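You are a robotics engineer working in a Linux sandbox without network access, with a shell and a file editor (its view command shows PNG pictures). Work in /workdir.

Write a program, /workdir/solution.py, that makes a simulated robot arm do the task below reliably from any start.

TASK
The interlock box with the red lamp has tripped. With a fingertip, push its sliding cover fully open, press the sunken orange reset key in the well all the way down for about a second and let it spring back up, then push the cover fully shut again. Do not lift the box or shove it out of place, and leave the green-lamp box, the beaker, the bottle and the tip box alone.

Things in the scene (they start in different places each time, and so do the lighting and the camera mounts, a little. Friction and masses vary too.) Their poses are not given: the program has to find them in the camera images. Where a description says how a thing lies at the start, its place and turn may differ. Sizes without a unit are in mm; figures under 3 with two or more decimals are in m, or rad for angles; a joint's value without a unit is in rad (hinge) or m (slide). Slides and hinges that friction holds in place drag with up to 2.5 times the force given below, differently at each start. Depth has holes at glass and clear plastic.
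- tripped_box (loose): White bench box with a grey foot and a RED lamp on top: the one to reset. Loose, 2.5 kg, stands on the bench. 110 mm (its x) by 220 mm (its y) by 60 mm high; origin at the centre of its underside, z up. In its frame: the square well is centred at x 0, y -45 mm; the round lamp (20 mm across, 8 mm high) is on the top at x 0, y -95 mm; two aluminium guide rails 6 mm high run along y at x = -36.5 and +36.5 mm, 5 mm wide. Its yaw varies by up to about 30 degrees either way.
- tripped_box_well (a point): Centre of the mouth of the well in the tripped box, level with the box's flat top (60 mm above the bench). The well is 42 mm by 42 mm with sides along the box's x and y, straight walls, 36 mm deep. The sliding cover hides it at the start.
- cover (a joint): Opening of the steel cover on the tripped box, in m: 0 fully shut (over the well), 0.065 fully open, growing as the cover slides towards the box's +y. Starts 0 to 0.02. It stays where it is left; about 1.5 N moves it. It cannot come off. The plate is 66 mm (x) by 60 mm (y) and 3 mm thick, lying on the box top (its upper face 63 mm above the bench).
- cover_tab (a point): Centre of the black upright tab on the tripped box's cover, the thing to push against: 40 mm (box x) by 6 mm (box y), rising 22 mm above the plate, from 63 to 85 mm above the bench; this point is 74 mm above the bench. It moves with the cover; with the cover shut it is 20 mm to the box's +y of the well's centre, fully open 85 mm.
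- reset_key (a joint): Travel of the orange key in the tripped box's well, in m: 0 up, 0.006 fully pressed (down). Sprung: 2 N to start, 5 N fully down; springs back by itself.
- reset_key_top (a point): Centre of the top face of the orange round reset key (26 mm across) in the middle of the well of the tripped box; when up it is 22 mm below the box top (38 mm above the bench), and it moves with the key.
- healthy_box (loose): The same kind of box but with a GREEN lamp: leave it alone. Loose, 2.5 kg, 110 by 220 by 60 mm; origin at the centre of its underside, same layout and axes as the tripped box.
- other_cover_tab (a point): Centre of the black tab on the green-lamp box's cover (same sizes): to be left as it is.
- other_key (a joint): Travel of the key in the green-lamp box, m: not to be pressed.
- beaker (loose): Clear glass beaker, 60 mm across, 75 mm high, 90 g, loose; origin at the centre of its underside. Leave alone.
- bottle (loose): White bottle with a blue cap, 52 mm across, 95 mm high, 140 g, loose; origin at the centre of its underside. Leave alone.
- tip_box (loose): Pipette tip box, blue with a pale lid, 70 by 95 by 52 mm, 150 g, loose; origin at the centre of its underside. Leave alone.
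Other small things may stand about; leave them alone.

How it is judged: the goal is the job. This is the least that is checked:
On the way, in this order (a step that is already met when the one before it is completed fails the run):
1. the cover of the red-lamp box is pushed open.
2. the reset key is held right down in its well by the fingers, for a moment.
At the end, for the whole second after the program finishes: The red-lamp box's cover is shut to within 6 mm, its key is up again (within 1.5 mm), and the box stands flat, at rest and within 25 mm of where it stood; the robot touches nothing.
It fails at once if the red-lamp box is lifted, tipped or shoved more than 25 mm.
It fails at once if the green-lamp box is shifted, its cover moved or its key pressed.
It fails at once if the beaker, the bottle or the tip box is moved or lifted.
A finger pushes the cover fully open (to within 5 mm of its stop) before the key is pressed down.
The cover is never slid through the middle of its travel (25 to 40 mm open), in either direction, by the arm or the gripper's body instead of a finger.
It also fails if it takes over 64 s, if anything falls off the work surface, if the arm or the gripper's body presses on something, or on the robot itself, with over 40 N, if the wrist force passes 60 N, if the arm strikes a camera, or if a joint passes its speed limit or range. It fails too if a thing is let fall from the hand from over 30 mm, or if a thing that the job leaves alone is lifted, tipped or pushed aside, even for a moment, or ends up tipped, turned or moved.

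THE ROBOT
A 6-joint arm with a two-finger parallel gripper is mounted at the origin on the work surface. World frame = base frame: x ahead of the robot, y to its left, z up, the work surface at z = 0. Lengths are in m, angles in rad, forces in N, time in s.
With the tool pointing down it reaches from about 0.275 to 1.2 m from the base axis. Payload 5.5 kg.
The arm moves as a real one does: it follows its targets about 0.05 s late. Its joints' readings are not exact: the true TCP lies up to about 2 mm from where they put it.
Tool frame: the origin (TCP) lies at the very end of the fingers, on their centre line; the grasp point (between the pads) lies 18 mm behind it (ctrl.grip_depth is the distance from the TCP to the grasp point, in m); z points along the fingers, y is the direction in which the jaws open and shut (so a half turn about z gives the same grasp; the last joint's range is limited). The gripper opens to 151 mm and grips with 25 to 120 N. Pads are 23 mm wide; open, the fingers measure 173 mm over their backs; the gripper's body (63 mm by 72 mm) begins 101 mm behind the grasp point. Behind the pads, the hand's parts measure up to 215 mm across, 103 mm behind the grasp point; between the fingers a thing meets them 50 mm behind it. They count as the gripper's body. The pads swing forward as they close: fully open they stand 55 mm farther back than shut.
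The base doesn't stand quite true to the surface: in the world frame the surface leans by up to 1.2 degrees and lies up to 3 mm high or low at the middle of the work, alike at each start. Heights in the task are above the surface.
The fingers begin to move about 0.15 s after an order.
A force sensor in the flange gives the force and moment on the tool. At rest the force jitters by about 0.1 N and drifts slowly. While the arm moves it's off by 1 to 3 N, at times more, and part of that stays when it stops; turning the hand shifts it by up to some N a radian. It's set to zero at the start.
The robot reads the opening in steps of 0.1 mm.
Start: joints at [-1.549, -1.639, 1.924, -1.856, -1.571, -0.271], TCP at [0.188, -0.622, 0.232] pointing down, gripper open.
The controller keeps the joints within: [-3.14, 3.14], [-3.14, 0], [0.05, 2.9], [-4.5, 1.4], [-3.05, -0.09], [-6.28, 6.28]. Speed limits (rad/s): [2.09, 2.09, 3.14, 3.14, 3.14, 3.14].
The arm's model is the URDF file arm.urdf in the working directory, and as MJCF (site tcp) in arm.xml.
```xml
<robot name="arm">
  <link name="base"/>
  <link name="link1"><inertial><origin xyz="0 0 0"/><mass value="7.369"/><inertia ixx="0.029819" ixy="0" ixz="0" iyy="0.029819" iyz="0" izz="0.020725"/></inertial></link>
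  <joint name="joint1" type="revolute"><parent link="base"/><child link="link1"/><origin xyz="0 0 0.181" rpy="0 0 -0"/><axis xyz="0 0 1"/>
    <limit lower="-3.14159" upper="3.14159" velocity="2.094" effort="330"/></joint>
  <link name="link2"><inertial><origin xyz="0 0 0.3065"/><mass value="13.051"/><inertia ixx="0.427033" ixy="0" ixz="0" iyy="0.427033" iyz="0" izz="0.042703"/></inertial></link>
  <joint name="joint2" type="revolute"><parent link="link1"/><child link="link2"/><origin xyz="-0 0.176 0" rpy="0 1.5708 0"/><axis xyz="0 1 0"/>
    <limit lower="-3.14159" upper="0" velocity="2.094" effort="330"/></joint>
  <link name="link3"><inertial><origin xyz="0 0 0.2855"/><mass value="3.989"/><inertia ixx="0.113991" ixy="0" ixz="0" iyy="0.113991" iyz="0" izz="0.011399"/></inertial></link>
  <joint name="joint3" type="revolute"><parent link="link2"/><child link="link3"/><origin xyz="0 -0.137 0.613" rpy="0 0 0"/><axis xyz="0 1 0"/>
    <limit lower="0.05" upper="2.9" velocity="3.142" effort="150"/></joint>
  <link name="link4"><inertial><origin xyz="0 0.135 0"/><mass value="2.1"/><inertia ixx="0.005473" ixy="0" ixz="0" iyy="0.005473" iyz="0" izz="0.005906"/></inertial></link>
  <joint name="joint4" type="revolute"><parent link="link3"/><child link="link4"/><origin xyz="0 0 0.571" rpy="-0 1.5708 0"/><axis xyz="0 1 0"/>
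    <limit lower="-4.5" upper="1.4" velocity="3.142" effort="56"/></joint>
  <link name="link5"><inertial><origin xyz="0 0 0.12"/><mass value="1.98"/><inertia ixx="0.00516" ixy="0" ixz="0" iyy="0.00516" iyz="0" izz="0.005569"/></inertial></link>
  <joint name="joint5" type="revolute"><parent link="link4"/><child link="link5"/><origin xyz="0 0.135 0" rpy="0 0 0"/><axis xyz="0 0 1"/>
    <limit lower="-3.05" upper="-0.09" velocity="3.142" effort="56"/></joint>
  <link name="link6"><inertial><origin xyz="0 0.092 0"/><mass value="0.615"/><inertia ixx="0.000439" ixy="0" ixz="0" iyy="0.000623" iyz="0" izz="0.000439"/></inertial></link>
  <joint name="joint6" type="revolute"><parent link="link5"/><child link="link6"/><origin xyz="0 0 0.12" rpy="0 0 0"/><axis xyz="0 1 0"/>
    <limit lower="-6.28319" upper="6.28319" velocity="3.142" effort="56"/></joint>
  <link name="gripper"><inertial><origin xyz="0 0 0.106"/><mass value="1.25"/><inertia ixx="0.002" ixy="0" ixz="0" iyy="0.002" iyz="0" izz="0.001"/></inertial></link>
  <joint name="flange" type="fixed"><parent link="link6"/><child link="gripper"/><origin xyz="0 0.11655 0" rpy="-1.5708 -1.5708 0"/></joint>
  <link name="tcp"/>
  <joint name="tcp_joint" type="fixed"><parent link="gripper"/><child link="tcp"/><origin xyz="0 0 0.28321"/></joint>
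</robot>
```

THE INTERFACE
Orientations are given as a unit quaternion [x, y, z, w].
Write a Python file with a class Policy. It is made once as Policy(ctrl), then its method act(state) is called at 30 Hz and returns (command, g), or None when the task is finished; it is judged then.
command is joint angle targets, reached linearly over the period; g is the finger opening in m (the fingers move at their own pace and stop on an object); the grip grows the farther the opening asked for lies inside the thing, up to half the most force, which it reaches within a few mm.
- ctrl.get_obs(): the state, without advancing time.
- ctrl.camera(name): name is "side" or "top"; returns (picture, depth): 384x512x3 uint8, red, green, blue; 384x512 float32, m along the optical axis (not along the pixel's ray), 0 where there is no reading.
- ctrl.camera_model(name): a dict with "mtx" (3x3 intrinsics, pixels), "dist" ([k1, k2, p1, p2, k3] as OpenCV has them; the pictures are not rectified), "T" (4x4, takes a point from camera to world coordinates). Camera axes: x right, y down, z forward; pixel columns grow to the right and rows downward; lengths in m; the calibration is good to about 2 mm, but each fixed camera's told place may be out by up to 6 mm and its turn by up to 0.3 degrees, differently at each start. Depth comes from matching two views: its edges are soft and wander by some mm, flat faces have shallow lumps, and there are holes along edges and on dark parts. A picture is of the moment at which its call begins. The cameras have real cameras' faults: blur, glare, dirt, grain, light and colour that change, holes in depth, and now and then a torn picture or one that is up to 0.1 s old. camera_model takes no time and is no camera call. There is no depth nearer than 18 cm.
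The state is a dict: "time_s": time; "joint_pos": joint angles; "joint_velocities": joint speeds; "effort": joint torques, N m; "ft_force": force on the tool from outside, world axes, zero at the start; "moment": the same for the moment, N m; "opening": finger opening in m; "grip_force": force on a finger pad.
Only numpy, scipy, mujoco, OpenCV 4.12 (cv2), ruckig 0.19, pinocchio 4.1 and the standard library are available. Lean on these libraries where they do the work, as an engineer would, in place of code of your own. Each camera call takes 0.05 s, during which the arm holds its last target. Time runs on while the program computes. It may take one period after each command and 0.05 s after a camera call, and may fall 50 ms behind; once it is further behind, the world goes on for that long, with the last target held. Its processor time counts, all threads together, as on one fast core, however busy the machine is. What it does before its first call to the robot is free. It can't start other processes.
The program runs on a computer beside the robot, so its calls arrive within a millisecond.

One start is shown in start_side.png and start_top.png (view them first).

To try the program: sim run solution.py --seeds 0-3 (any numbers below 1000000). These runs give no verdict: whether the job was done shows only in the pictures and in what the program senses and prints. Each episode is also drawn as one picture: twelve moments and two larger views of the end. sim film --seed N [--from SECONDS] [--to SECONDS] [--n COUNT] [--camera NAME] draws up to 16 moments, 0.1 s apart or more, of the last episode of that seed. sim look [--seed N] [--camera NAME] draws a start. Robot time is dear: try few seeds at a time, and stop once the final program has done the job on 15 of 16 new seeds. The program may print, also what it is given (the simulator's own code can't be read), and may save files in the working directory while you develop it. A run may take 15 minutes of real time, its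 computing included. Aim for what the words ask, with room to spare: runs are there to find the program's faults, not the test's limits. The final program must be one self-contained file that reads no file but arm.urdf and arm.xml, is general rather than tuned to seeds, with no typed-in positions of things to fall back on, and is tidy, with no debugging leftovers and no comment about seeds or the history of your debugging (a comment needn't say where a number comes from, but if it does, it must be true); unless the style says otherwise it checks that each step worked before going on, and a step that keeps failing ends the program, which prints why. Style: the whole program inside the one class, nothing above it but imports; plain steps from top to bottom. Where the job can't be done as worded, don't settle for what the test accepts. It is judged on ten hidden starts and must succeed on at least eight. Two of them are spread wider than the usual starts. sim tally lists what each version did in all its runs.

View /workdir/start_side.png

View /workdir/start_top.png

```bash
cd /workdir; ls -la; cat arm.xml; sim --help; sim run --help; nproc
```

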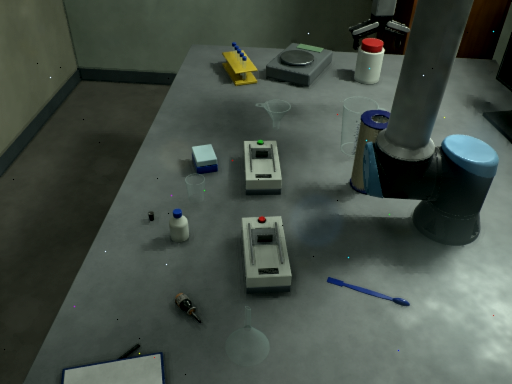

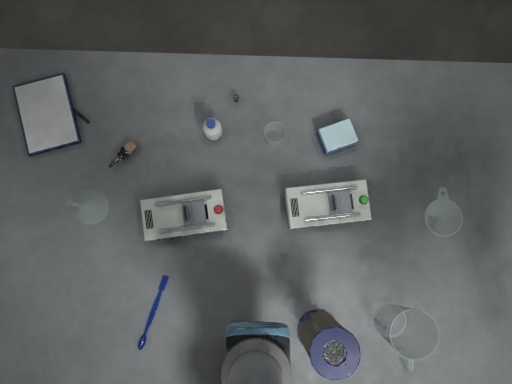

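```text
total 400
drwxr-xr-x  3 agent agent   4096 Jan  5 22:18 .
drwxr-xr-x 23 root  root    4096 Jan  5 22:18 ..
-rw-r--r--  1 agent agent   2863 Jan  1  1970 arm.urdf
-rw-r--r--  1 agent agent   1917 Jan  1  1970 arm.xml
drwxr-xr-x  2 agent agent   4096 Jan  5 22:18 pics
-rw-r--r--  1 agent agent 207097 Jan  1  1970 start_side.png
-rw-r--r--  1 agent agent 178726 Jan  1  1970 start_top.png
<mujoco model="arm">
  <compiler angle="radian" eulerseq="XYZ"/>
  <worldbody>
    <body name="link1" pos="0 0 0.181" euler="0 0 -0">
      <joint name="joint1" axis="0 0 1" range="-3.14159 3.14159" armature="7.42"/>
      <inertial pos="0 0 0" mass="7.369" fullinertia="0.029819 0.029819 0.020725 0 0 0"/>
      <body name="link2" pos="-0 0.176 0" euler="0 1.5708 0">
        <joint name="joint2" axis="0 1 0" range="-3.14159 0" armature="7.43"/>
        <inertial pos="0 0 0.3065" mass="13.051" fullinertia="0.427033 0.427033 0.042703 0 0 0"/>
        <body name="link3" pos="0 -0.137 0.613" euler="0 0 0">
          <joint name="joint3" axis="0 1 0" range="0.05 2.9" armature="2.79"/>
          <inertial pos="0 0 0.2855" mass="3.989" fullinertia="0.113991 0.113991 0.011399 0 0 0"/>
          <body name="link4" pos="0 0 0.571" euler="-0 1.5708 0">
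            <joint name="joint4" axis="0 1 0" range="-4.5 1.4" armature="0.85"/>
            <inertial pos="0 0.135 0" mass="2.1" fullinertia="0.005473 0.005473 0.005906 0 0 0"/>
            <body name="link5" pos="0 0.135 0" euler="0 0 0">
              <joint name="joint5" axis="0 0 1" range="-3.05 -0.09" armature="0.842"/>
              <inertial pos="0 0 0.12" mass="1.98" fullinertia="0.00516 0.00516 0.005569 0 0 0"/>
              <body name="link6" pos="0 0 0.12" euler="0 0 0">
                <joint name="joint6" axis="0 1 0" range="-6.28319 6.28319" armature="0.833"/>
                <inertial pos="0 0.092 0" mass="0.615" fullinertia="0.000439 0.000623 0.000439 0 0 0"/>
                <body name="gripper" pos="0 0.11655 0" euler="-1.5708 -1.5708 0">
                  <inertial pos="0 0 0.106" mass="1.25" diaginertia="0.002 0.002 0.001"/>
                  <site name="tcp" pos="0 0 0.28321"/>
                </body>
              </body>
            </body>
          </body>
        </body>
      </body>
    </body>
  </worldbody>
</mujoco>usage: sim [-h] {run,look,film,tally} ...

positional arguments:
  {run,look,film,tally}

options:
  -h, --help            show this help message and exit
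usage: sim run [-h] [--seeds SEEDS] [--film] program

positional arguments:
  program

options:
  -h, --help     show this help message and exit
  --seeds SEEDS
  --film
4
```

```bash
cd /workdir; sim look --help; sim film --help; for s in 1 2 3 4 5 6; do sim look --seed $s; done; ls pics; sim tally
```

```text
usage: sim look [-h] [--seed SEED] [--camera CAMERA]

options:
  -h, --help       show this help message and exit
  --seed SEED
  --camera CAMERA
usage: sim film [-h] [--seed SEED] [--from START] [--to STOP] [--n N]
                [--camera CAMERA]

options:
  -h, --help       show this help message and exit
  --seed SEED
  --from START
  --to STOP
  --n N
  --camera CAMERA
picture: /workdir/pics/look_1.png
picture: /workdir/pics/look_2.png
picture: /workdir/pics/look_3.png
picture: /workdir/pics/look_4.png
picture: /workdir/pics/look_5.png
picture: /workdir/pics/look_6.png
look_1.png
look_2.png
look_3.png
look_4.png
look_5.png
look_6.png
no runs yet
```

```bash
cd /workdir; python3 -c "
import cv2,numpy as np
a=[cv2.imread(f'pics/look_{i}.png') for i in range(1,7)]
print(a[0].shape)
cv2.imwrite('m.png',np.vstack([np.hstack(a[i:i+2]) for i in (0,2,4)]))"
```

View /workdir/m.png

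```text
(384, 512, 3)
```

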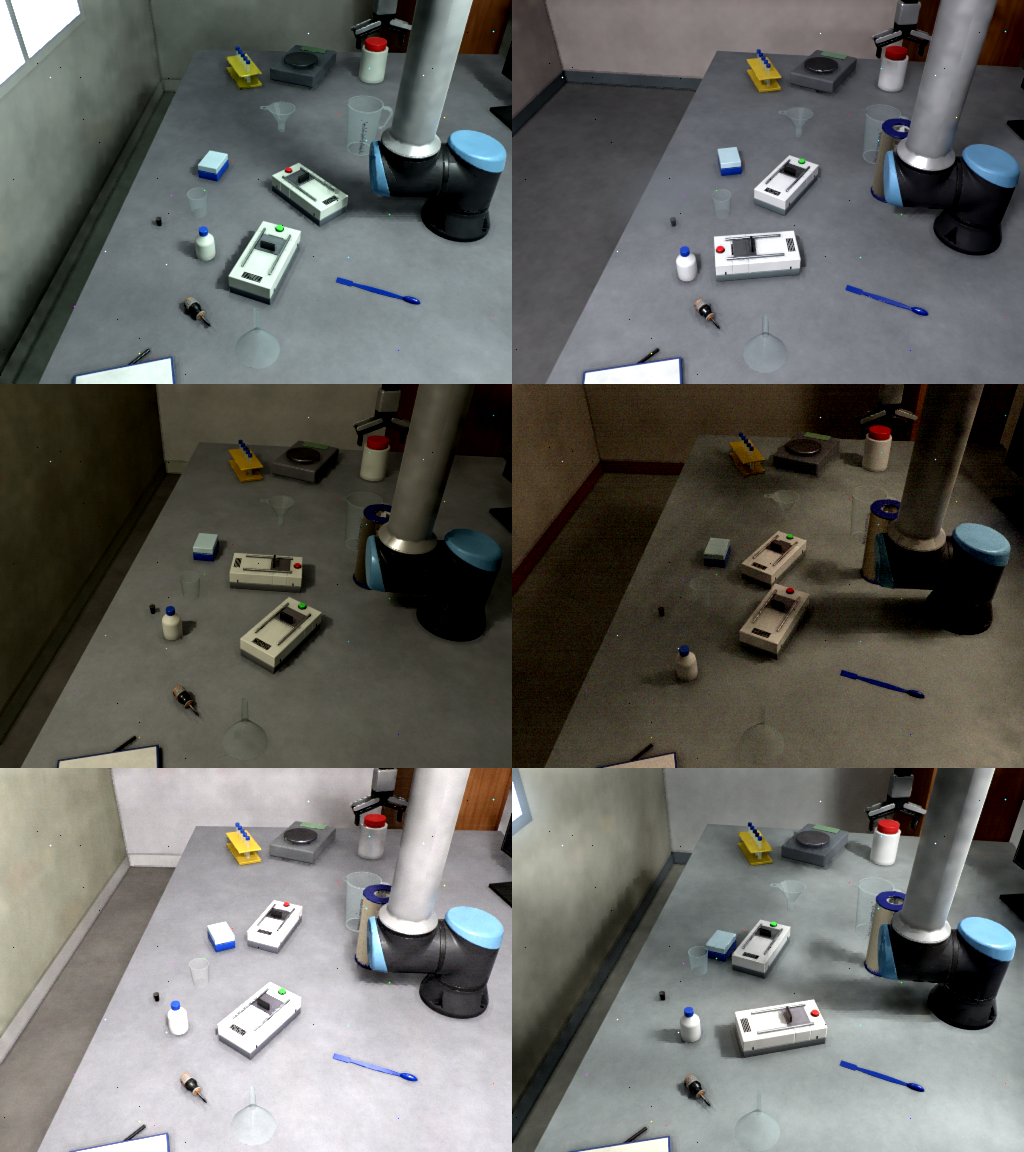

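```bash
cd /workdir; mkdir -p data; cat > grab.py <<'E'
import numpy as np, pickle, time, os
class Policy:
    def __init__(s, ctrl): s.c=ctrl
    def act(s, st):
        d={}
        for n in ("top","side"):
            d[n]=dict(m=s.c.camera_model(n), f=[s.c.camera(n) for _ in range(5)])
        name="data/%d.pkl"%(abs(d['top']['m']['T'][0][3])*1e7)
        pickle.dump(d,open(name,"wb")); print(name); 
        return None
E
sim run grab.py --seeds 0-9; python3 -c "
import pickle,glob
for f in glob.glob('data/*')[:2]:
    d=pickle.load(open(f,'rb'))
    for n in d: print(d[n]['m'])"
```

```text
seed 0: ran (1.8 s)
  peaks (forces smoothed over 0.04 s; joint_speed as a share of its limit): {'wrist_N': 0.03, 'joint_speed': 0.0}
  printed:
    data/4646994.pkl
seed 1: ran (1.8 s)
  peaks (forces smoothed over 0.04 s; joint_speed as a share of its limit): {'wrist_N': 0.03, 'joint_speed': 0.0}
  printed:
    data/4473882.pkl
seed 2: ran (1.8 s)
  peaks (forces smoothed over 0.04 s; joint_speed as a share of its limit): {'wrist_N': 0.03, 'joint_speed': 0.0}
  printed:
    data/4588651.pkl
seed 3: ran (1.8 s)
  peaks (forces smoothed over 0.04 s; joint_speed as a share of its limit): {'wrist_N': 0.03, 'joint_speed': 0.0}
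  printed:
    data/4719038.pkl
seed 4: ran (1.8 s)
  peaks (forces smoothed over 0.04 s; joint_speed as a share of its limit): {'wrist_N': 0.03, 'joint_speed': 0.0}
  printed:
    data/4484764.pkl
seed 5: ran (1.8 s)
  peaks (forces smoothed over 0.04 s; joint_speed as a share of its limit): {'wrist_N': 0.03, 'joint_speed': 0.0}
  printed:
    data/4572576.pkl
seed 6: ran (1.8 s)
  peaks (forces smoothed over 0.04 s; joint_speed as a share of its limit): {'wrist_N': 0.03, 'joint_speed': 0.0}
  printed:
    data/4844471.pkl
seed 7: ran (1.8 s)
  peaks (forces smoothed over 0.04 s; joint_speed as a share of its limit): {'wrist_N': 0.03, 'joint_speed': 0.0}
  printed:
    data/4440374.pkl
seed 8: ran (1.8 s)
  peaks (forces smoothed over 0.04 s; joint_speed as a share of its limit): {'wrist_N': 0.03, 'joint_speed': 0.0}
  printed:
    data/4793010.pkl
seed 9: ran (1.8 s)
  peaks (forces smoothed over 0.04 s; joint_speed as a share of its limit): {'wrist_N': 0.03, 'joint_speed': 0.0}
  printed:
    data/4577971.pkl
10 run
{'mtx': array([[428.224,   0.   , 255.5  ],
       [  0.   , 428.224, 191.5  ],
       [  0.   ,   0.   ,   1.   ]]), 'dist': array([0., 0., 0., 0., 0.]), 'T': array([[-0.02695037, -0.99306488,  0.11443702,  0.45779717],
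       [-0.99950338,  0.02489948, -0.01931359,  0.03420378],
       [ 0.01633022, -0.11490069, -0.99324275,  1.23469354],
       [ 0.        ,  0.        ,  0.        ,  1.        ]])}
{'mtx': array([[489.25866667,   0.        , 254.732     ],
       [  0.        , 488.91733333, 195.51066667],
       [  0.        ,   0.        ,   1.        ]]), 'dist': array([0., 0., 0., 0., 0.]), 'T': array([[-0.99220023, -0.09995264,  0.07448612,  0.49174884],
       [-0.12011109,  0.60673462, -0.78577759,  1.13772381],
       [ 0.03334724, -0.78859532, -0.61400765,  0.94515161],
       [ 0.        ,  0.        ,  0.        ,  1.        ]])}
{'mtx': array([[428.224,   0.   , 255.5  ],
       [  0.   , 428.224, 191.5  ],
       [  0.   ,   0.   ,   1.   ]]), 'dist': array([0., 0., 0., 0., 0.]), 'T': array([[ 1.19036531e-02, -9.93033446e-01,  1.17230019e-01,
         4.48476492e-01],
       [-9.99929146e-01, -1.18301229e-02,  1.32305726e-03,
         2.17794570e-02],
       [ 7.30054244e-05, -1.17237462e-01, -9.93103908e-01,
         1.23365733e+00],
       [ 0.00000000e+00,  0.00000000e+00,  0.00000000e+00,
         1.00000000e+00]])}
{'mtx': array([[489.25866667,   0.        , 254.732     ],
       [  0.        , 488.91733333, 195.51066667],
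       [  0.        ,   0.        ,   1.        ]]), 'dist': array([0., 0., 0., 0., 0.]), 'T': array([[-0.99710665, -0.05822739,  0.04886605,  0.49389541],
       [-0.07437392,  0.61442262, -0.78546379,  1.10847321],
       [ 0.0157111 , -0.78682553, -0.61697549,  0.95184972],
       [ 0.        ,  0.        ,  0.        ,  1.        ]])}
```

```bash
cd /workdir; i=0; for n in 4646994 4473882 4588651 4719038 4484764 4572576 4844471 4440374 4793010 4577971; do mv data/$n.pkl data/s$i.pkl; i=$((i+1)); done
cat > v.py <<'E'
import pickle,numpy as np,cv2
rows=[]
for i in range(10):
    d=pickle.load(open(f'data/s{i}.pkl','rb'));r=[]
    for n in ('top','side'):
        m=d[n]['m'];rgb=np.median([f[0] for f in d[n]['f']],0).astype(np.uint8)
        D=np.array([f[1] for f in d[n]['f']]);D[D==0]=np.nan;z=np.nanmedian(D,0)
        v,u=np.mgrid[:384,:512];K=m['mtx']
        P=np.dstack([(u-K[0,2])/K[0,0]*z,(v-K[1,2])/K[1,1]*z,z])@m['T'][:3,:3].T+m['T'][:3,3]
        ok=(abs(P[...,2])<.03)&(P[...,0]>.2)&(P[...,0]<.9)&(abs(P[...,1])<.5)
        A=np.dstack([P[...,0]-.55,P[...,1],np.ones_like(z)])
        for t in (.01,.005,.004):
            c=np.linalg.lstsq(A[ok],P[...,2][ok],rcond=None)[0];h=P[...,2]-A@c;ok&=abs(h)<t
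        print(i,n,c.round(4),h[ok].std().round(4),np.nanmedian(np.nanstd(D,0)[ok]).round(4))
        H=cv2.applyColorMap(np.clip(np.nan_to_num(h)*2500+20,0,255).astype(np.uint8),cv2.COLORMAP_TURBO);H[np.isnan(h)]=0
        sl=np.s_[110:290,120:400] if n=='top' else np.s_[120:300,130:410]
        r+=[rgb[sl][...,::-1],H[sl]]
    rows.append(np.hstack(r))
for k in (0,1): cv2.imwrite(f'm{k}.png',cv2.resize(np.vstack(rows[5*k:5*k+5]),None,fx=1.7,fy=1.7,interpolation=cv2.INTER_CUBIC))
E
python3 v.py 2>/dev/null
```

View /workdir/m0.png

View /workdir/m1.png

```text
0 top [-0.0097 -0.013   0.0011] 0.0017 0.0023
0 side [-0.0145 -0.0125 -0.0052] 0.0018 0.0027
1 top [-0.0107 -0.0096 -0.0002] 0.0017 0.0024
1 side [-0.0124 -0.0151 -0.0017] 0.0018 0.0028
2 top [-0.0062 -0.0142  0.0053] 0.0017 0.0024
2 side [-0.004  -0.0126  0.0002] 0.0018 0.0028
3 top [-0.01   -0.0177  0.0006] 0.0017 0.0024
3 side [-0.0085 -0.0198  0.0086] 0.0017 0.0026
4 top [-0.0114 -0.0148 -0.0022] 0.0017 0.0024
4 side [-0.012  -0.0119 -0.0031] 0.0018 0.0026
5 top [-0.0096 -0.0142  0.0009] 0.0017 0.0023
5 side [-0.0071 -0.0122  0.0019] 0.0017 0.0027
6 top [-0.0086 -0.0188  0.0035] 0.0017 0.0023
6 side [-0.0057 -0.0161  0.0071] 0.0018 0.0026
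7 top [-0.006  -0.0153  0.0022] 0.0017 0.0023
7 side [-0.0094 -0.0142  0.0015] 0.0017 0.0027
8 top [-0.0095 -0.0142  0.0054] 0.0017 0.0023
8 side [-0.012  -0.0168  0.0051] 0.0018 0.0027
9 top [-0.0083 -0.0146  0.0045] 0.0017 0.0024
9 side [-0.012  -0.0097 -0.0078] 0.0018 0.0028
```

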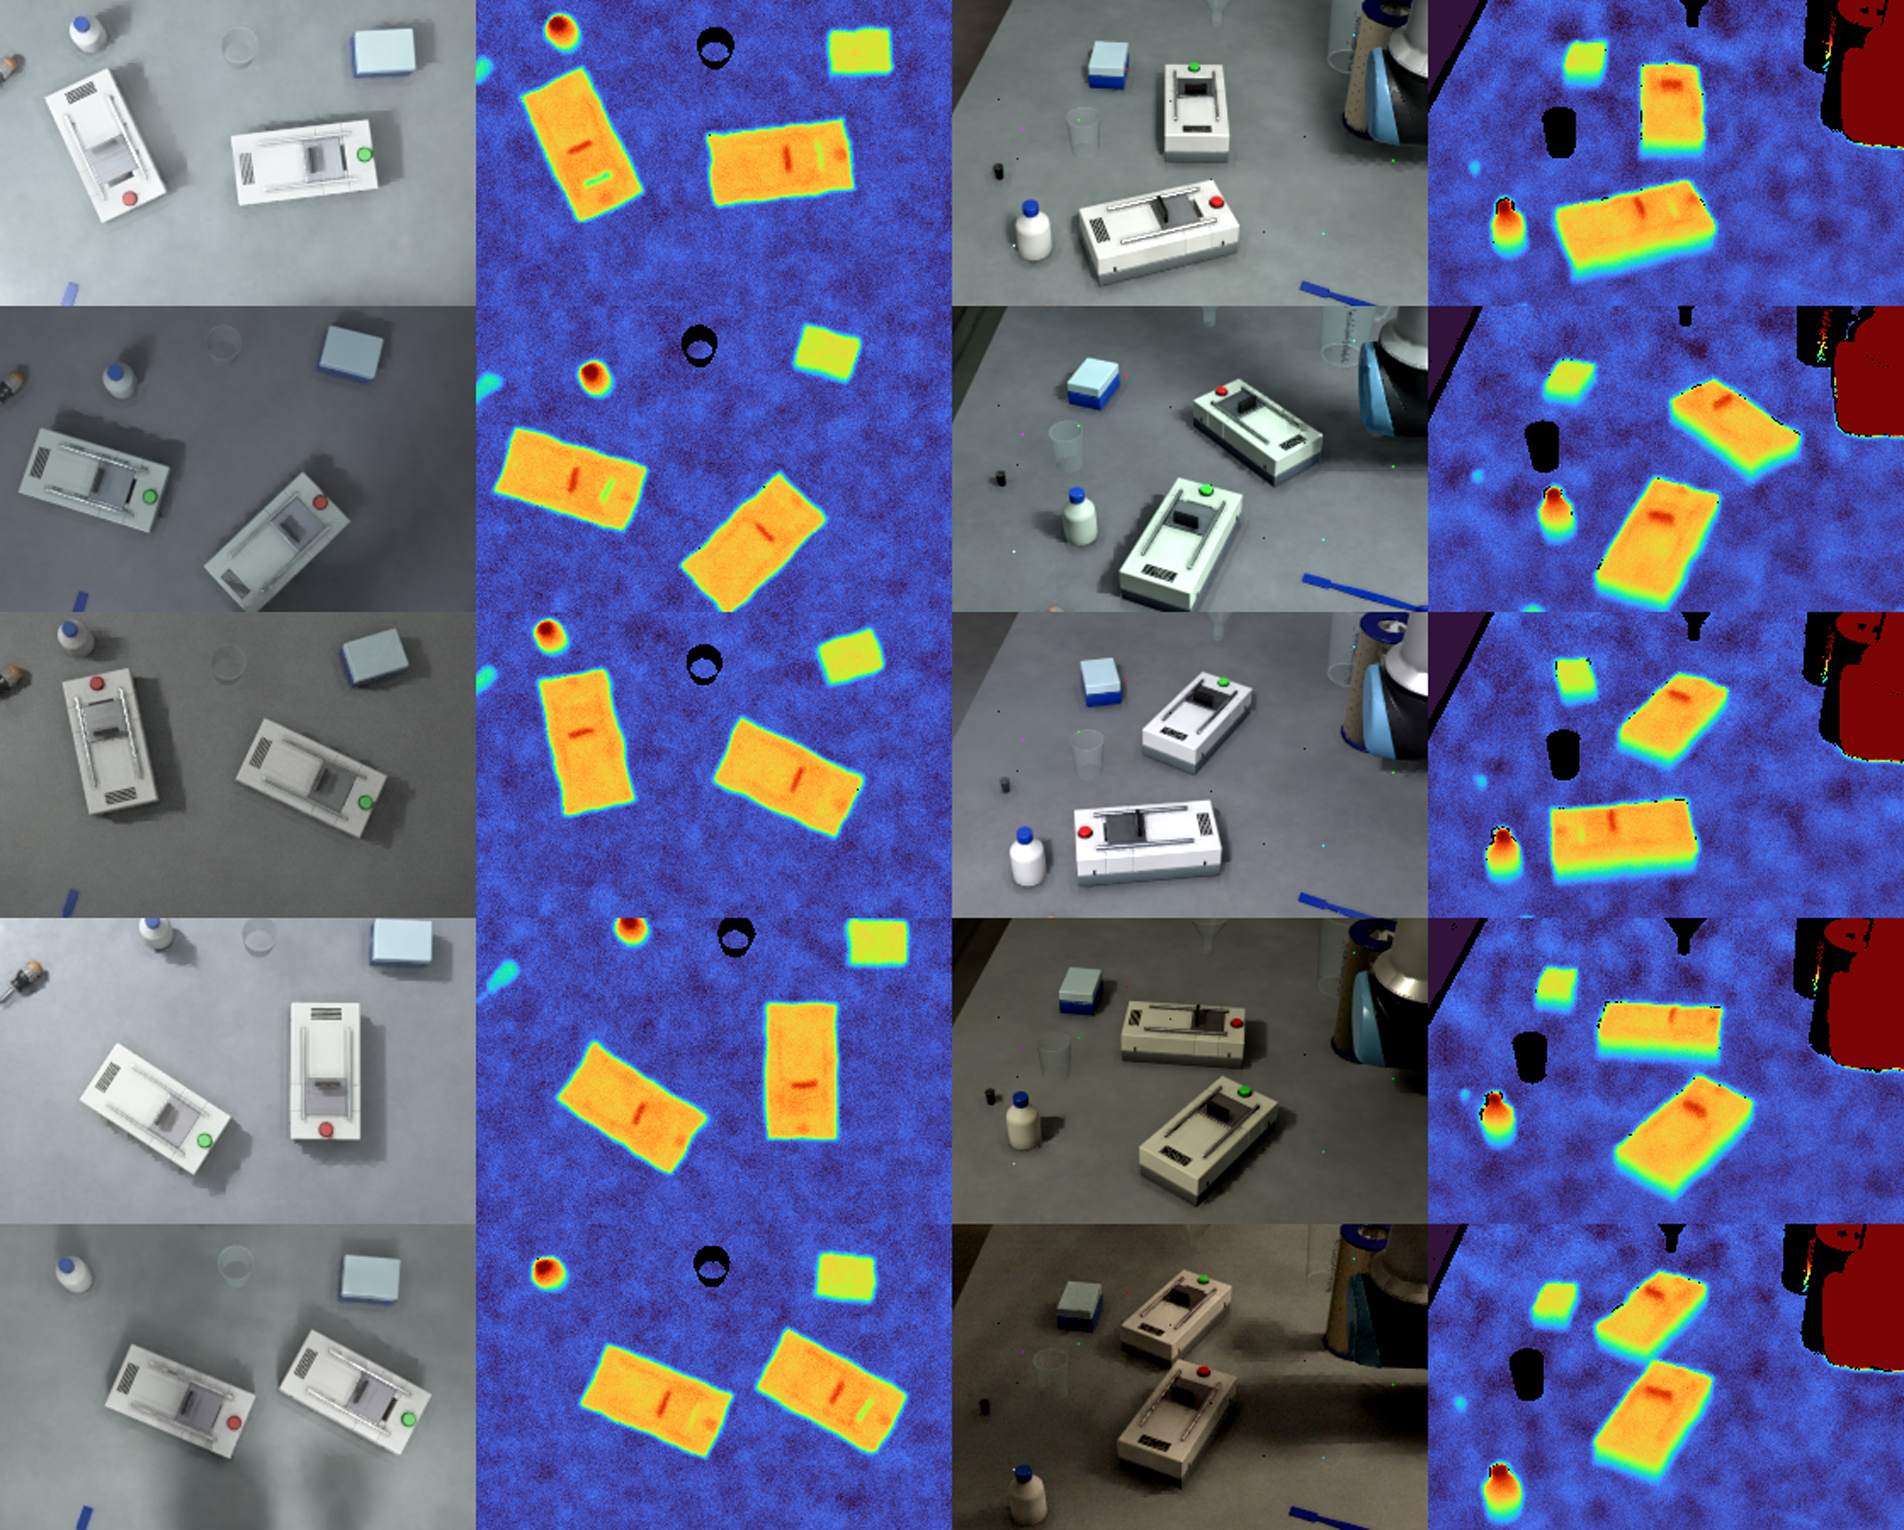

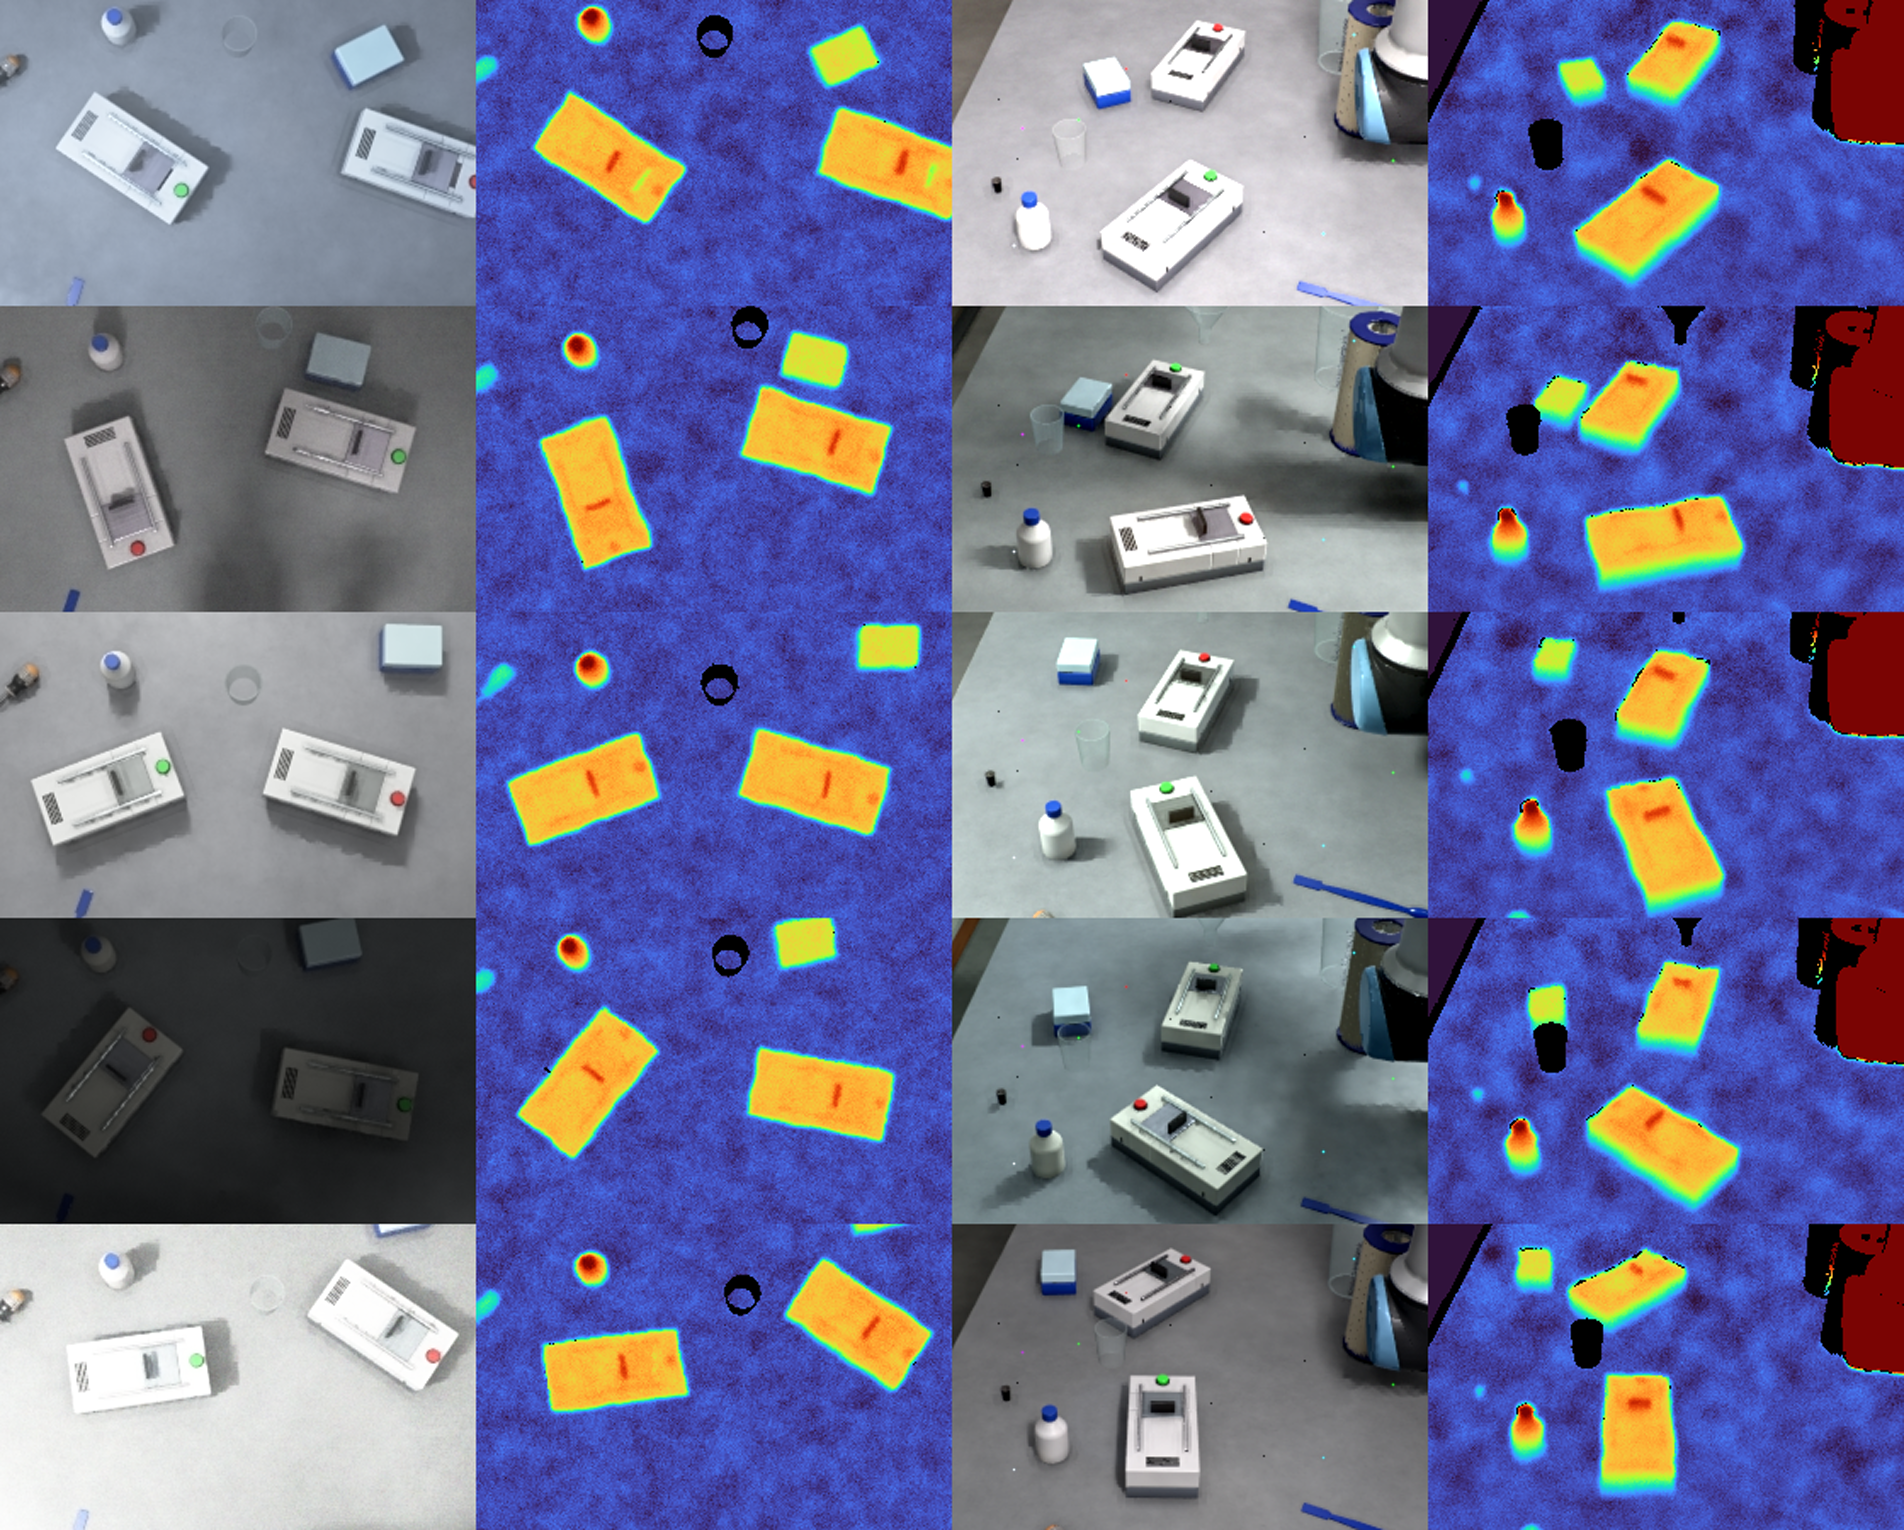

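```bash
cd /workdir; cat > solution.py <<'E'
import cv2
import numpy as np
import pinocchio as pin
import ruckig
from scipy.spatial.transform import Rotation


class Policy:
    """Resets the red-lamp interlock box with the tip of the shut gripper.

    The cameras give the box's pose to within some mm; touch makes it exact.
    Points are in the box's frame unless noted. Units: m, rad, N, s.
    """

    DT = 1 / 30
    TRIES = 3
    X, Y, Z = np.eye(3)

    # The box.
    BOX_HALF = np.array([0.055, 0.110])
    LAMP_Y = -0.095
    WELL_Y = -0.045
    PLATE_Z = 0.063
    KEY_DOWN_Z = 0.032
    TAB_SHUT_Y = -0.025
    TAB_OPEN_Y = 0.040

    # From the tab's centre to the TCP when the shut fingers touch its end or face.
    END_GAP = 0.020 + 0.0115
    FACE_GAP = 0.003 + 0.011

    # Fingertip heights, and the room left for the cameras' error.
    PUSH_Z = 0.072
    CLEAR_Z = 0.105
    TRAVEL_Z = 0.32
    MARGIN = 0.014

    class StepFailed(Exception):
        """A step's check did not pass."""

    def __init__(self, ctrl):
        self.ctrl = ctrl
        self.model = pin.buildModelFromUrdf("arm.urdf")
        self.data = self.model.createData()
        self.tcp = self.model.getFrameId("tcp")
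        self.state = ctrl.get_obs()
        self.q = np.array(self.state["joint_pos"], float)
        self.opening = self.state["opening"]
        self.box = None     # the box's pose in the world
        self.hand = None    # the hand's orientation in the world while at the box
        self.tab_y = None   # where the tab is along the box
        self.commands = self.job()

    def act(self, state):
        self.state = state
        return next(self.commands, None)

    # ---------------------------------------------------------------- the job

    def job(self):
        steps = [self.find_box, self.go_to_box, self.feel_height, self.feel_centre_line,
                 self.open_cover, self.press_key, self.shut_cover]
        for step in steps:
            for _ in range(self.TRIES):
                try:
                    yield from step()
                    break
                except self.StepFailed as why:
                    print(f"{step.__name__}: {why}")
                    yield from self.rise(self.CLEAR_Z)
            else:
                print(f"Stopped: {step.__name__} failed {self.TRIES} times.")
                return
        yield from self.rise(self.CLEAR_Z + 0.05)
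        print("Done: cover opened, key pressed, cover shut.")

    def find_box(self):
        """Average what the two cameras make of the box."""
        yield from self.wait(0.1)
        top, side = self.sight_box("top"), self.sight_box("side")
        views = [view for view in (top, side) if view is not None]
        if not views:
            raise self.StepFailed("no box with a red lamp in sight")
        a, b = views[0][0], views[-1][0]
        apart = pin.log6(a.actInv(b))
        if np.linalg.norm(apart.linear) > 0.03 or np.linalg.norm(apart.angular) > 0.1:
            raise self.StepFailed("the cameras disagree about the box")
        self.box = pin.SE3.Interpolate(a, b, 0.4)
        self.tab_y = views[0][1]

    def go_to_box(self):
        """Shut the fingers and swing over the clutter, jaws along the box's y."""
        yield from self.rise(self.TRAVEL_Z)
        self.opening = 0.0
        start = self.tool_pose(self.q)
        above = self.box.act(self.before_tab(self.TRAVEL_Z))
        swung = self.q.copy()
        swung[0] += np.arctan2(above[1], above[0]) - np.arctan2(*start.translation[1::-1])
        jaws = self.tool_pose(swung).rotation[:, 1]
        sign = 1.0 if jaws @ self.box.rotation[:, 1] > 0 else -1.0
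        self.hand = self.box.rotation @ np.diag([-sign, sign, -1.0])
        goal = self.solve_ik(pin.SE3(self.hand, above), swung)
        for q in self.profile(self.q, goal, 1.2, 2.5):
            yield self.command(q)
        yield from self.move(self.before_tab(self.CLEAR_Z), 0.3)
        yield from self.wait(0.2)
        if self.state["opening"] > 0.003:
            raise self.StepFailed("the fingers did not shut")
        if np.linalg.norm(self.tip() - self.before_tab(self.CLEAR_Z)) > 0.005:
            raise self.StepFailed("the arm did not arrive over the box")

    def feel_height(self):
        """Touch the cover plate to correct the box's height."""
        yield from self.move(self.before_tab(self.PLATE_Z + self.MARGIN), 0.06)
        touch = yield from self.probe(-self.Z, 2 * self.MARGIN, 2.5)
        self.shift_box(self.Z * (touch[2] - self.PLATE_Z))
        yield from self.move(self.before_tab(self.PUSH_Z))

    def feel_centre_line(self):
        """Touch both ends of the tab to correct the box's x."""
        home = self.before_tab(self.PUSH_Z)
        yield from self.lower_to(home)
        ends = []
        for side in (1, -1):
            x = side * (self.END_GAP + self.MARGIN)
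            yield from self.move(home + self.X * x)
            yield from self.move([x, self.tab_y, self.PUSH_Z])
            touch = yield from self.probe(-side * self.X, 2 * self.MARGIN, 2.5)
            ends.append(touch[0])
            yield from self.move(touch + side * 0.006 * self.X)
            yield from self.move(home + self.X * x)
        span = ends[0] - ends[1]
        self.note('span', span)
        if abs(span - 2 * self.END_GAP) > 0.006:
            raise self.StepFailed(f"touches {span * 1000:.0f} mm apart do not fit the tab")
        self.shift_box(self.X * np.mean(ends))

    def open_cover(self):
        """Push the tab to its stop, which also corrects the box's y."""
        yield from self.lower_to(self.before_tab(self.PUSH_Z))
        yield from self.move([0, self.TAB_OPEN_Y - self.FACE_GAP - self.MARGIN, self.PUSH_Z], 0.03)
        touch = yield from self.probe(self.Y, 2 * self.MARGIN, 4.0)
        self.shift_box(self.Y * (touch[1] + self.FACE_GAP - self.TAB_OPEN_Y))
        self.tab_y = self.TAB_OPEN_Y

    def press_key(self):
        yield from self.lower_to([0, self.WELL_Y, self.PUSH_Z])
        yield from self.move([0, self.WELL_Y, 0.043], 0.03)
        touch = yield from self.probe(-self.Z, 0.014, 8.0, 0.005)
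        self.note('key', touch)
        yield from self.wait(1.0)
        yield from self.move([0, self.WELL_Y, 0.043], 0.03)
        yield from self.rise(self.CLEAR_Z)

    def shut_cover(self):
        yield from self.lower_to([0, self.TAB_OPEN_Y + self.FACE_GAP + 0.008, self.PUSH_Z])
        yield from self.move([0, self.TAB_SHUT_Y + self.FACE_GAP + 0.006, self.PUSH_Z], 0.03)
        touch = yield from self.probe(-self.Y, 0.014, 4.0)
        self.note('shut', touch[1] - self.FACE_GAP - self.TAB_SHUT_Y)
        yield from self.move(touch + 0.006 * self.Y)

    # ----------------------------------------------------------------- seeing

    def sight_box(self, camera):
        """The red-lamp box's pose and its tab's y as one camera sees them, or None."""
        colour, cloud = self.look(camera)
        bench = self.fit_bench(cloud)
        cloud = (cloud - bench.translation) @ bench.rotation
        level = (cloud[..., 2] > 0.045) & (cloud[..., 2] < 0.095)
        red = colour[..., 0] > 1.35 * colour[..., 1:].max(axis=2) + 4
        count, labels, stats, _ = cv2.connectedComponentsWithStats(np.uint8(red & level))
        areas = stats[:, cv2.CC_STAT_AREA]
        blobs = [i for i in range(1, count) if 12 <= areas[i] <= 200]
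        for i in sorted(blobs, key=lambda i: -areas[i])[:5]:
            lamp = np.median(cloud[labels == i], axis=0)[:2]
            box = self.fit_box(cloud[level], lamp)
            if box is None:
                continue
            x, y, z = ((cloud[level] - box.translation) @ box.rotation).T
            track = (abs(x) < 0.02) & (y > self.TAB_SHUT_Y - 0.015) & (y < self.TAB_OPEN_Y + 0.015)
            highest = np.argsort(z[track])[-20:]
            return bench * box, np.median(y[track][highest])
        return None

    def look(self, camera):
        """Median colour and world points (NaN in holes) over a few pictures."""
        pictures, depths = zip(*(self.ctrl.camera(camera) for _ in range(5)))
        colour = cv2.GaussianBlur(np.median(pictures, axis=0), (3, 3), 0)
        depth = np.ma.median(np.ma.masked_equal(depths, 0), axis=0).filled(np.nan)
        lens = {key: np.array(self.ctrl.camera_model(camera)[key], float)
                for key in ("mtx", "dist", "T")}
        rows, columns = np.indices(depth.shape, float)
        pixels = np.dstack([columns, rows]).reshape(-1, 1, 2)
        rays = cv2.undistortPoints(pixels, lens["mtx"], lens["dist"]).reshape(*depth.shape, 2)
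        points = np.dstack([rays * depth[..., None], depth])
        return colour, points @ lens["T"][:3, :3].T + lens["T"][:3, 3]

    def fit_bench(self, cloud):
        """A frame in the world whose xy plane is the bench."""
        points = cloud[::3, ::3].reshape(-1, 3)
        points = points[(abs(points[:, 2]) < 0.03) & (np.hypot(*points[:, :2].T) < 0.9)]
        if len(points) < 500:
            raise self.StepFailed("the bench is not in sight")
        terms = np.column_stack([points[:, :2], np.ones(len(points))])
        flat = np.ones(len(points), bool)
        for tolerance in (0.010, 0.005, 0.004, 0.004):
            plane = np.linalg.lstsq(terms[flat], points[flat, 2], rcond=None)[0]
            flat = abs(terms @ plane - points[:, 2]) < tolerance
        lean = Rotation.from_rotvec([plane[1], -plane[0], 0]).as_matrix()
        return pin.SE3(lean, self.Z * plane[2])

    def fit_box(self, points, lamp):
        """The pose on the bench of a box-sized top that carries this lamp, or None."""
        cell, size = 0.002, 260
        index = np.round((points[:, :2] - lamp) / cell).astype(int) + size // 2
        index = index[((index >= 0) & (index < size)).all(axis=1)]
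        plan = np.zeros((size, size), np.uint8)
        plan[index[:, 0], index[:, 1]] = 1
        plan = cv2.morphologyEx(plan, cv2.MORPH_CLOSE, np.ones((5, 5), np.uint8))
        cells = (np.argwhere(plan) - size // 2) * cell + lamp

        def within(centre, along, margin):
            axes = np.array([[along[1], -along[0]], along])
            return (abs((cells - centre) @ axes.T) < self.BOX_HALF + margin).all(axis=1)

        # Turn the outline about the lamp until it is best filled, then fit it to the edges.
        headings = [np.array([np.cos(a), np.sin(a)]) for a in np.radians(np.arange(0, 360, 3))]
        along = max(headings, key=lambda h: within(lamp - self.LAMP_Y * h, h, 0).sum())
        centre = lamp - self.LAMP_Y * along
        for margin in (0.010, 0.006, 0.005):
            top = cells[within(centre, along, margin)]
            if len(top) * cell ** 2 < 0.75 * 4 * self.BOX_HALF.prod():
                return None
            m = cv2.moments(cv2.convexHull(np.float32(top)))
            centre = np.array([m["m10"], m["m01"]]) / m["m00"]
            angle = 0.5 * np.arctan2(2 * m["mu11"], m["mu20"] - m["mu02"])
            axis = np.array([np.cos(angle), np.sin(angle)])
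            along = axis * np.sign(axis @ along)
        if np.linalg.norm(centre + self.LAMP_Y * along - lamp) > 0.012:
            return None
        yaw = Rotation.from_euler("z", np.arctan2(-along[0], along[1])).as_matrix()
        return pin.SE3(yaw, np.append(centre, 0.0))

    # ---------------------------------------------------------------- feeling

    def tip(self):
        """Where the joints say the fingertip is."""
        return self.box.actInv(self.tool_pose(self.state["joint_pos"]).translation)

    def force(self):
        """The wrist force along the box's axes."""
        return self.box.rotation.T @ self.state["ft_force"]

    def probe(self, direction, reach, threshold, speed=0.008):
        """Creep along a direction until something pushes back; returns that point."""
        yield from self.wait(0.25)
        zero = self.force()
        start = self.aim()
        for point in self.line(start, start + direction * reach, speed):
            yield self.reach(point)
            if (zero - self.force()) @ direction > threshold:
                return self.tip()
        raise self.StepFailed("felt nothing where the box should be")

    def shift_box(self, offset):
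        self.note('shift', offset)
        self.box = self.box * pin.SE3(np.eye(3), offset)

    def before_tab(self, z):
        """The point at height z from which the cover is pushed open."""
        return np.array([0, self.tab_y - self.FACE_GAP - self.MARGIN, z])

    # ----------------------------------------------------------------- moving

    def lower_to(self, point):
        """Go level to above a point, then down to it."""
        yield from self.move([point[0], point[1], self.aim()[2]])
        yield from self.move(point, 0.06)

    def move(self, goal, speed=0.1):
        for point in self.line(self.aim(), goal, speed):
            yield self.reach(point)

    def rise(self, height):
        """Go straight up to a height in the world, unless already above it."""
        pose = self.tool_pose(self.q)
        start = pose.translation.copy()
        for point in self.line(start, start + self.Z * max(height - start[2], 0), 0.2):
            yield self.command(self.solve_ik(pin.SE3(pose.rotation, point), self.q))

    def wait(self, seconds):
        for _ in range(round(seconds / self.DT)):
            yield self.command(self.q)

    def aim(self):
        """Where the fingertip was last told to go."""
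        return self.box.actInv(self.tool_pose(self.q).translation)

    def reach(self, point):
        return self.command(self.solve_ik(pin.SE3(self.hand, self.box.act(point)), self.q))

    def command(self, q):
        self.q = q
        return q.tolist(), self.opening

    def line(self, start, goal, speed):
        """Points, one per period, of a smooth straight move."""
        length = np.linalg.norm(goal - start)
        if length > 1e-4:
            for done in self.profile([0.0], [length], speed, 0.6):
                yield start + (goal - start) * done / length

    def profile(self, start, goal, speed, acceleration):
        """Positions, one per period, of a jerk-limited move from rest to rest."""
        n = len(start)
        request, path = ruckig.InputParameter(n), ruckig.Trajectory(n)
        request.current_position, request.target_position = list(start), list(goal)
        request.max_velocity = [speed] * n
        request.max_acceleration = [acceleration] * n
        request.max_jerk = [10 * acceleration] * n
        request.synchronization = ruckig.Synchronization.Phase
        ruckig.Ruckig(n).calculate(request, path)
        for t in np.arange(self.DT, path.duration + self.DT, self.DT):
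            yield np.array(path.at_time(min(t, path.duration))[0])

    def tool_pose(self, q):
        pin.framesForwardKinematics(self.model, self.data, np.array(q, float))
        return self.data.oMf[self.tcp].copy()

    def solve_ik(self, pose, q):
        """Joint angles near q that put the tool at a pose in the world."""
        for _ in range(100):
            error = pin.log6(self.tool_pose(q).actInv(pose)).vector
            if np.linalg.norm(error) < 1e-6:
                return q
            jacobian = pin.computeFrameJacobian(self.model, self.data, q, self.tcp)
            step = np.linalg.lstsq(jacobian, error, rcond=1e-4)[0]
            q = q + step * min(1.0, 0.2 / abs(step).max())
            q = np.clip(q, self.model.lowerPositionLimit, self.model.upperPositionLimit)
        raise self.StepFailed("the place is out of the arm's reach")
E
cat > off.py <<'E'
import pickle,numpy as np,glob,time,sys
from solution import *
class C:
    def __init__(s,d): s.d=d;s.i=0
    def get_obs(s): return dict(joint_pos=[-1.549,-1.639,1.924,-1.856,-1.571,-0.271],opening=.15)
    def camera(s,n): s.i+=1;return s.d[n]['f'][s.i%5]
    def camera_model(s,n): return s.d[n]['m']
if __name__=='__main__':
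  for f in sorted(glob.glob('data/s*.pkl')):
    p=Policy(C(pickle.load(open(f,'rb'))))
    for n in('top','side'):
        t=time.process_time();r=p.sight_box(n)
        print(f,n,None if r is None else ((r[0].translation*1e3).round(1),np.degrees(np.arctan2(r[0].rotation[1,0],r[0].rotation[0,0])).round(1),round(r[1]*1e3+25,1)),round(time.process_time()-t,2))
E
python3 off.py
```

```text
data/s0.pkl top (array([580.5, 205. ,  -1.9]), np.float64(-63.8), np.float64(16.2)) 0.14
data/s0.pkl side (array([569.9, 196.2,  -8.1]), np.float64(-63.9), np.float64(19.5)) 0.13
data/s1.pkl top (array([423.1, -53.8,   1.6]), np.float64(41.8), np.float64(2.8)) 0.11
data/s1.pkl side (array([423.7, -68.1,   0.7]), np.float64(40.5), np.float64(-1.2)) 0.11
data/s2.pkl top (array([603.2, 202.5,   2.1]), np.float64(103.9), np.float64(15.7)) 0.13
data/s2.pkl side (array([604.6, 205.3,  -2.7]), np.float64(106.9), np.float64(8.0)) 0.11
data/s3.pkl top (array([ 548.4, -125.9,    2.8]), np.float64(-89.6), np.float64(-1.0)) 0.13
data/s3.pkl side (array([ 545.8, -121.6,   11.1]), np.float64(-87.1), np.float64(5.4)) 0.12
data/s4.pkl top (array([526.4, 104.3,  -3.4]), np.float64(-21.4), np.float64(8.6)) 0.12
data/s4.pkl side (array([530. , 100.4,  -4.2]), np.float64(-20.6), np.float64(15.3)) 0.18
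data/s5.pkl top (array([ 532.7, -296.1,    5.1]), np.float64(-21.4), np.float64(21.1)) 0.12
data/s5.pkl side (array([ 538.5, -298.3,    5.6]), np.float64(-18.2), np.float64(22.4)) 0.12
data/s6.pkl top (array([5.116e+02, 1.786e+02, 5.000e-01]), np.float64(-68.6), np.float64(1.8)) 0.13
data/s6.pkl side (array([513.3, 183.9,   4.3]), np.float64(-68.2), np.float64(4.5)) 0.1
data/s7.pkl top (array([ 538. , -145.4,    4.5]), np.float64(-15.1), np.float64(7.9)) 0.12
data/s7.pkl side (array([ 543.8, -147.3,    3.8]), np.float64(-13.3), np.float64(12.6)) 0.1
data/s8.pkl top (array([538.8, 185.9,   2.8]), np.float64(53.8), np.float64(9.1)) 0.11
data/s8.pkl side (array([532.4, 178. ,   2.3]), np.float64(50.1), np.float64(10.9)) 0.12
data/s9.pkl top (array([ 653.4, -241.2,    7.2]), np.float64(-37.4), np.float64(8.0)) 0.13
data/s9.pkl side (array([ 651.6, -241.6,   -6.9]), np.float64(-35.2), np.float64(8.4)) 0.11
```

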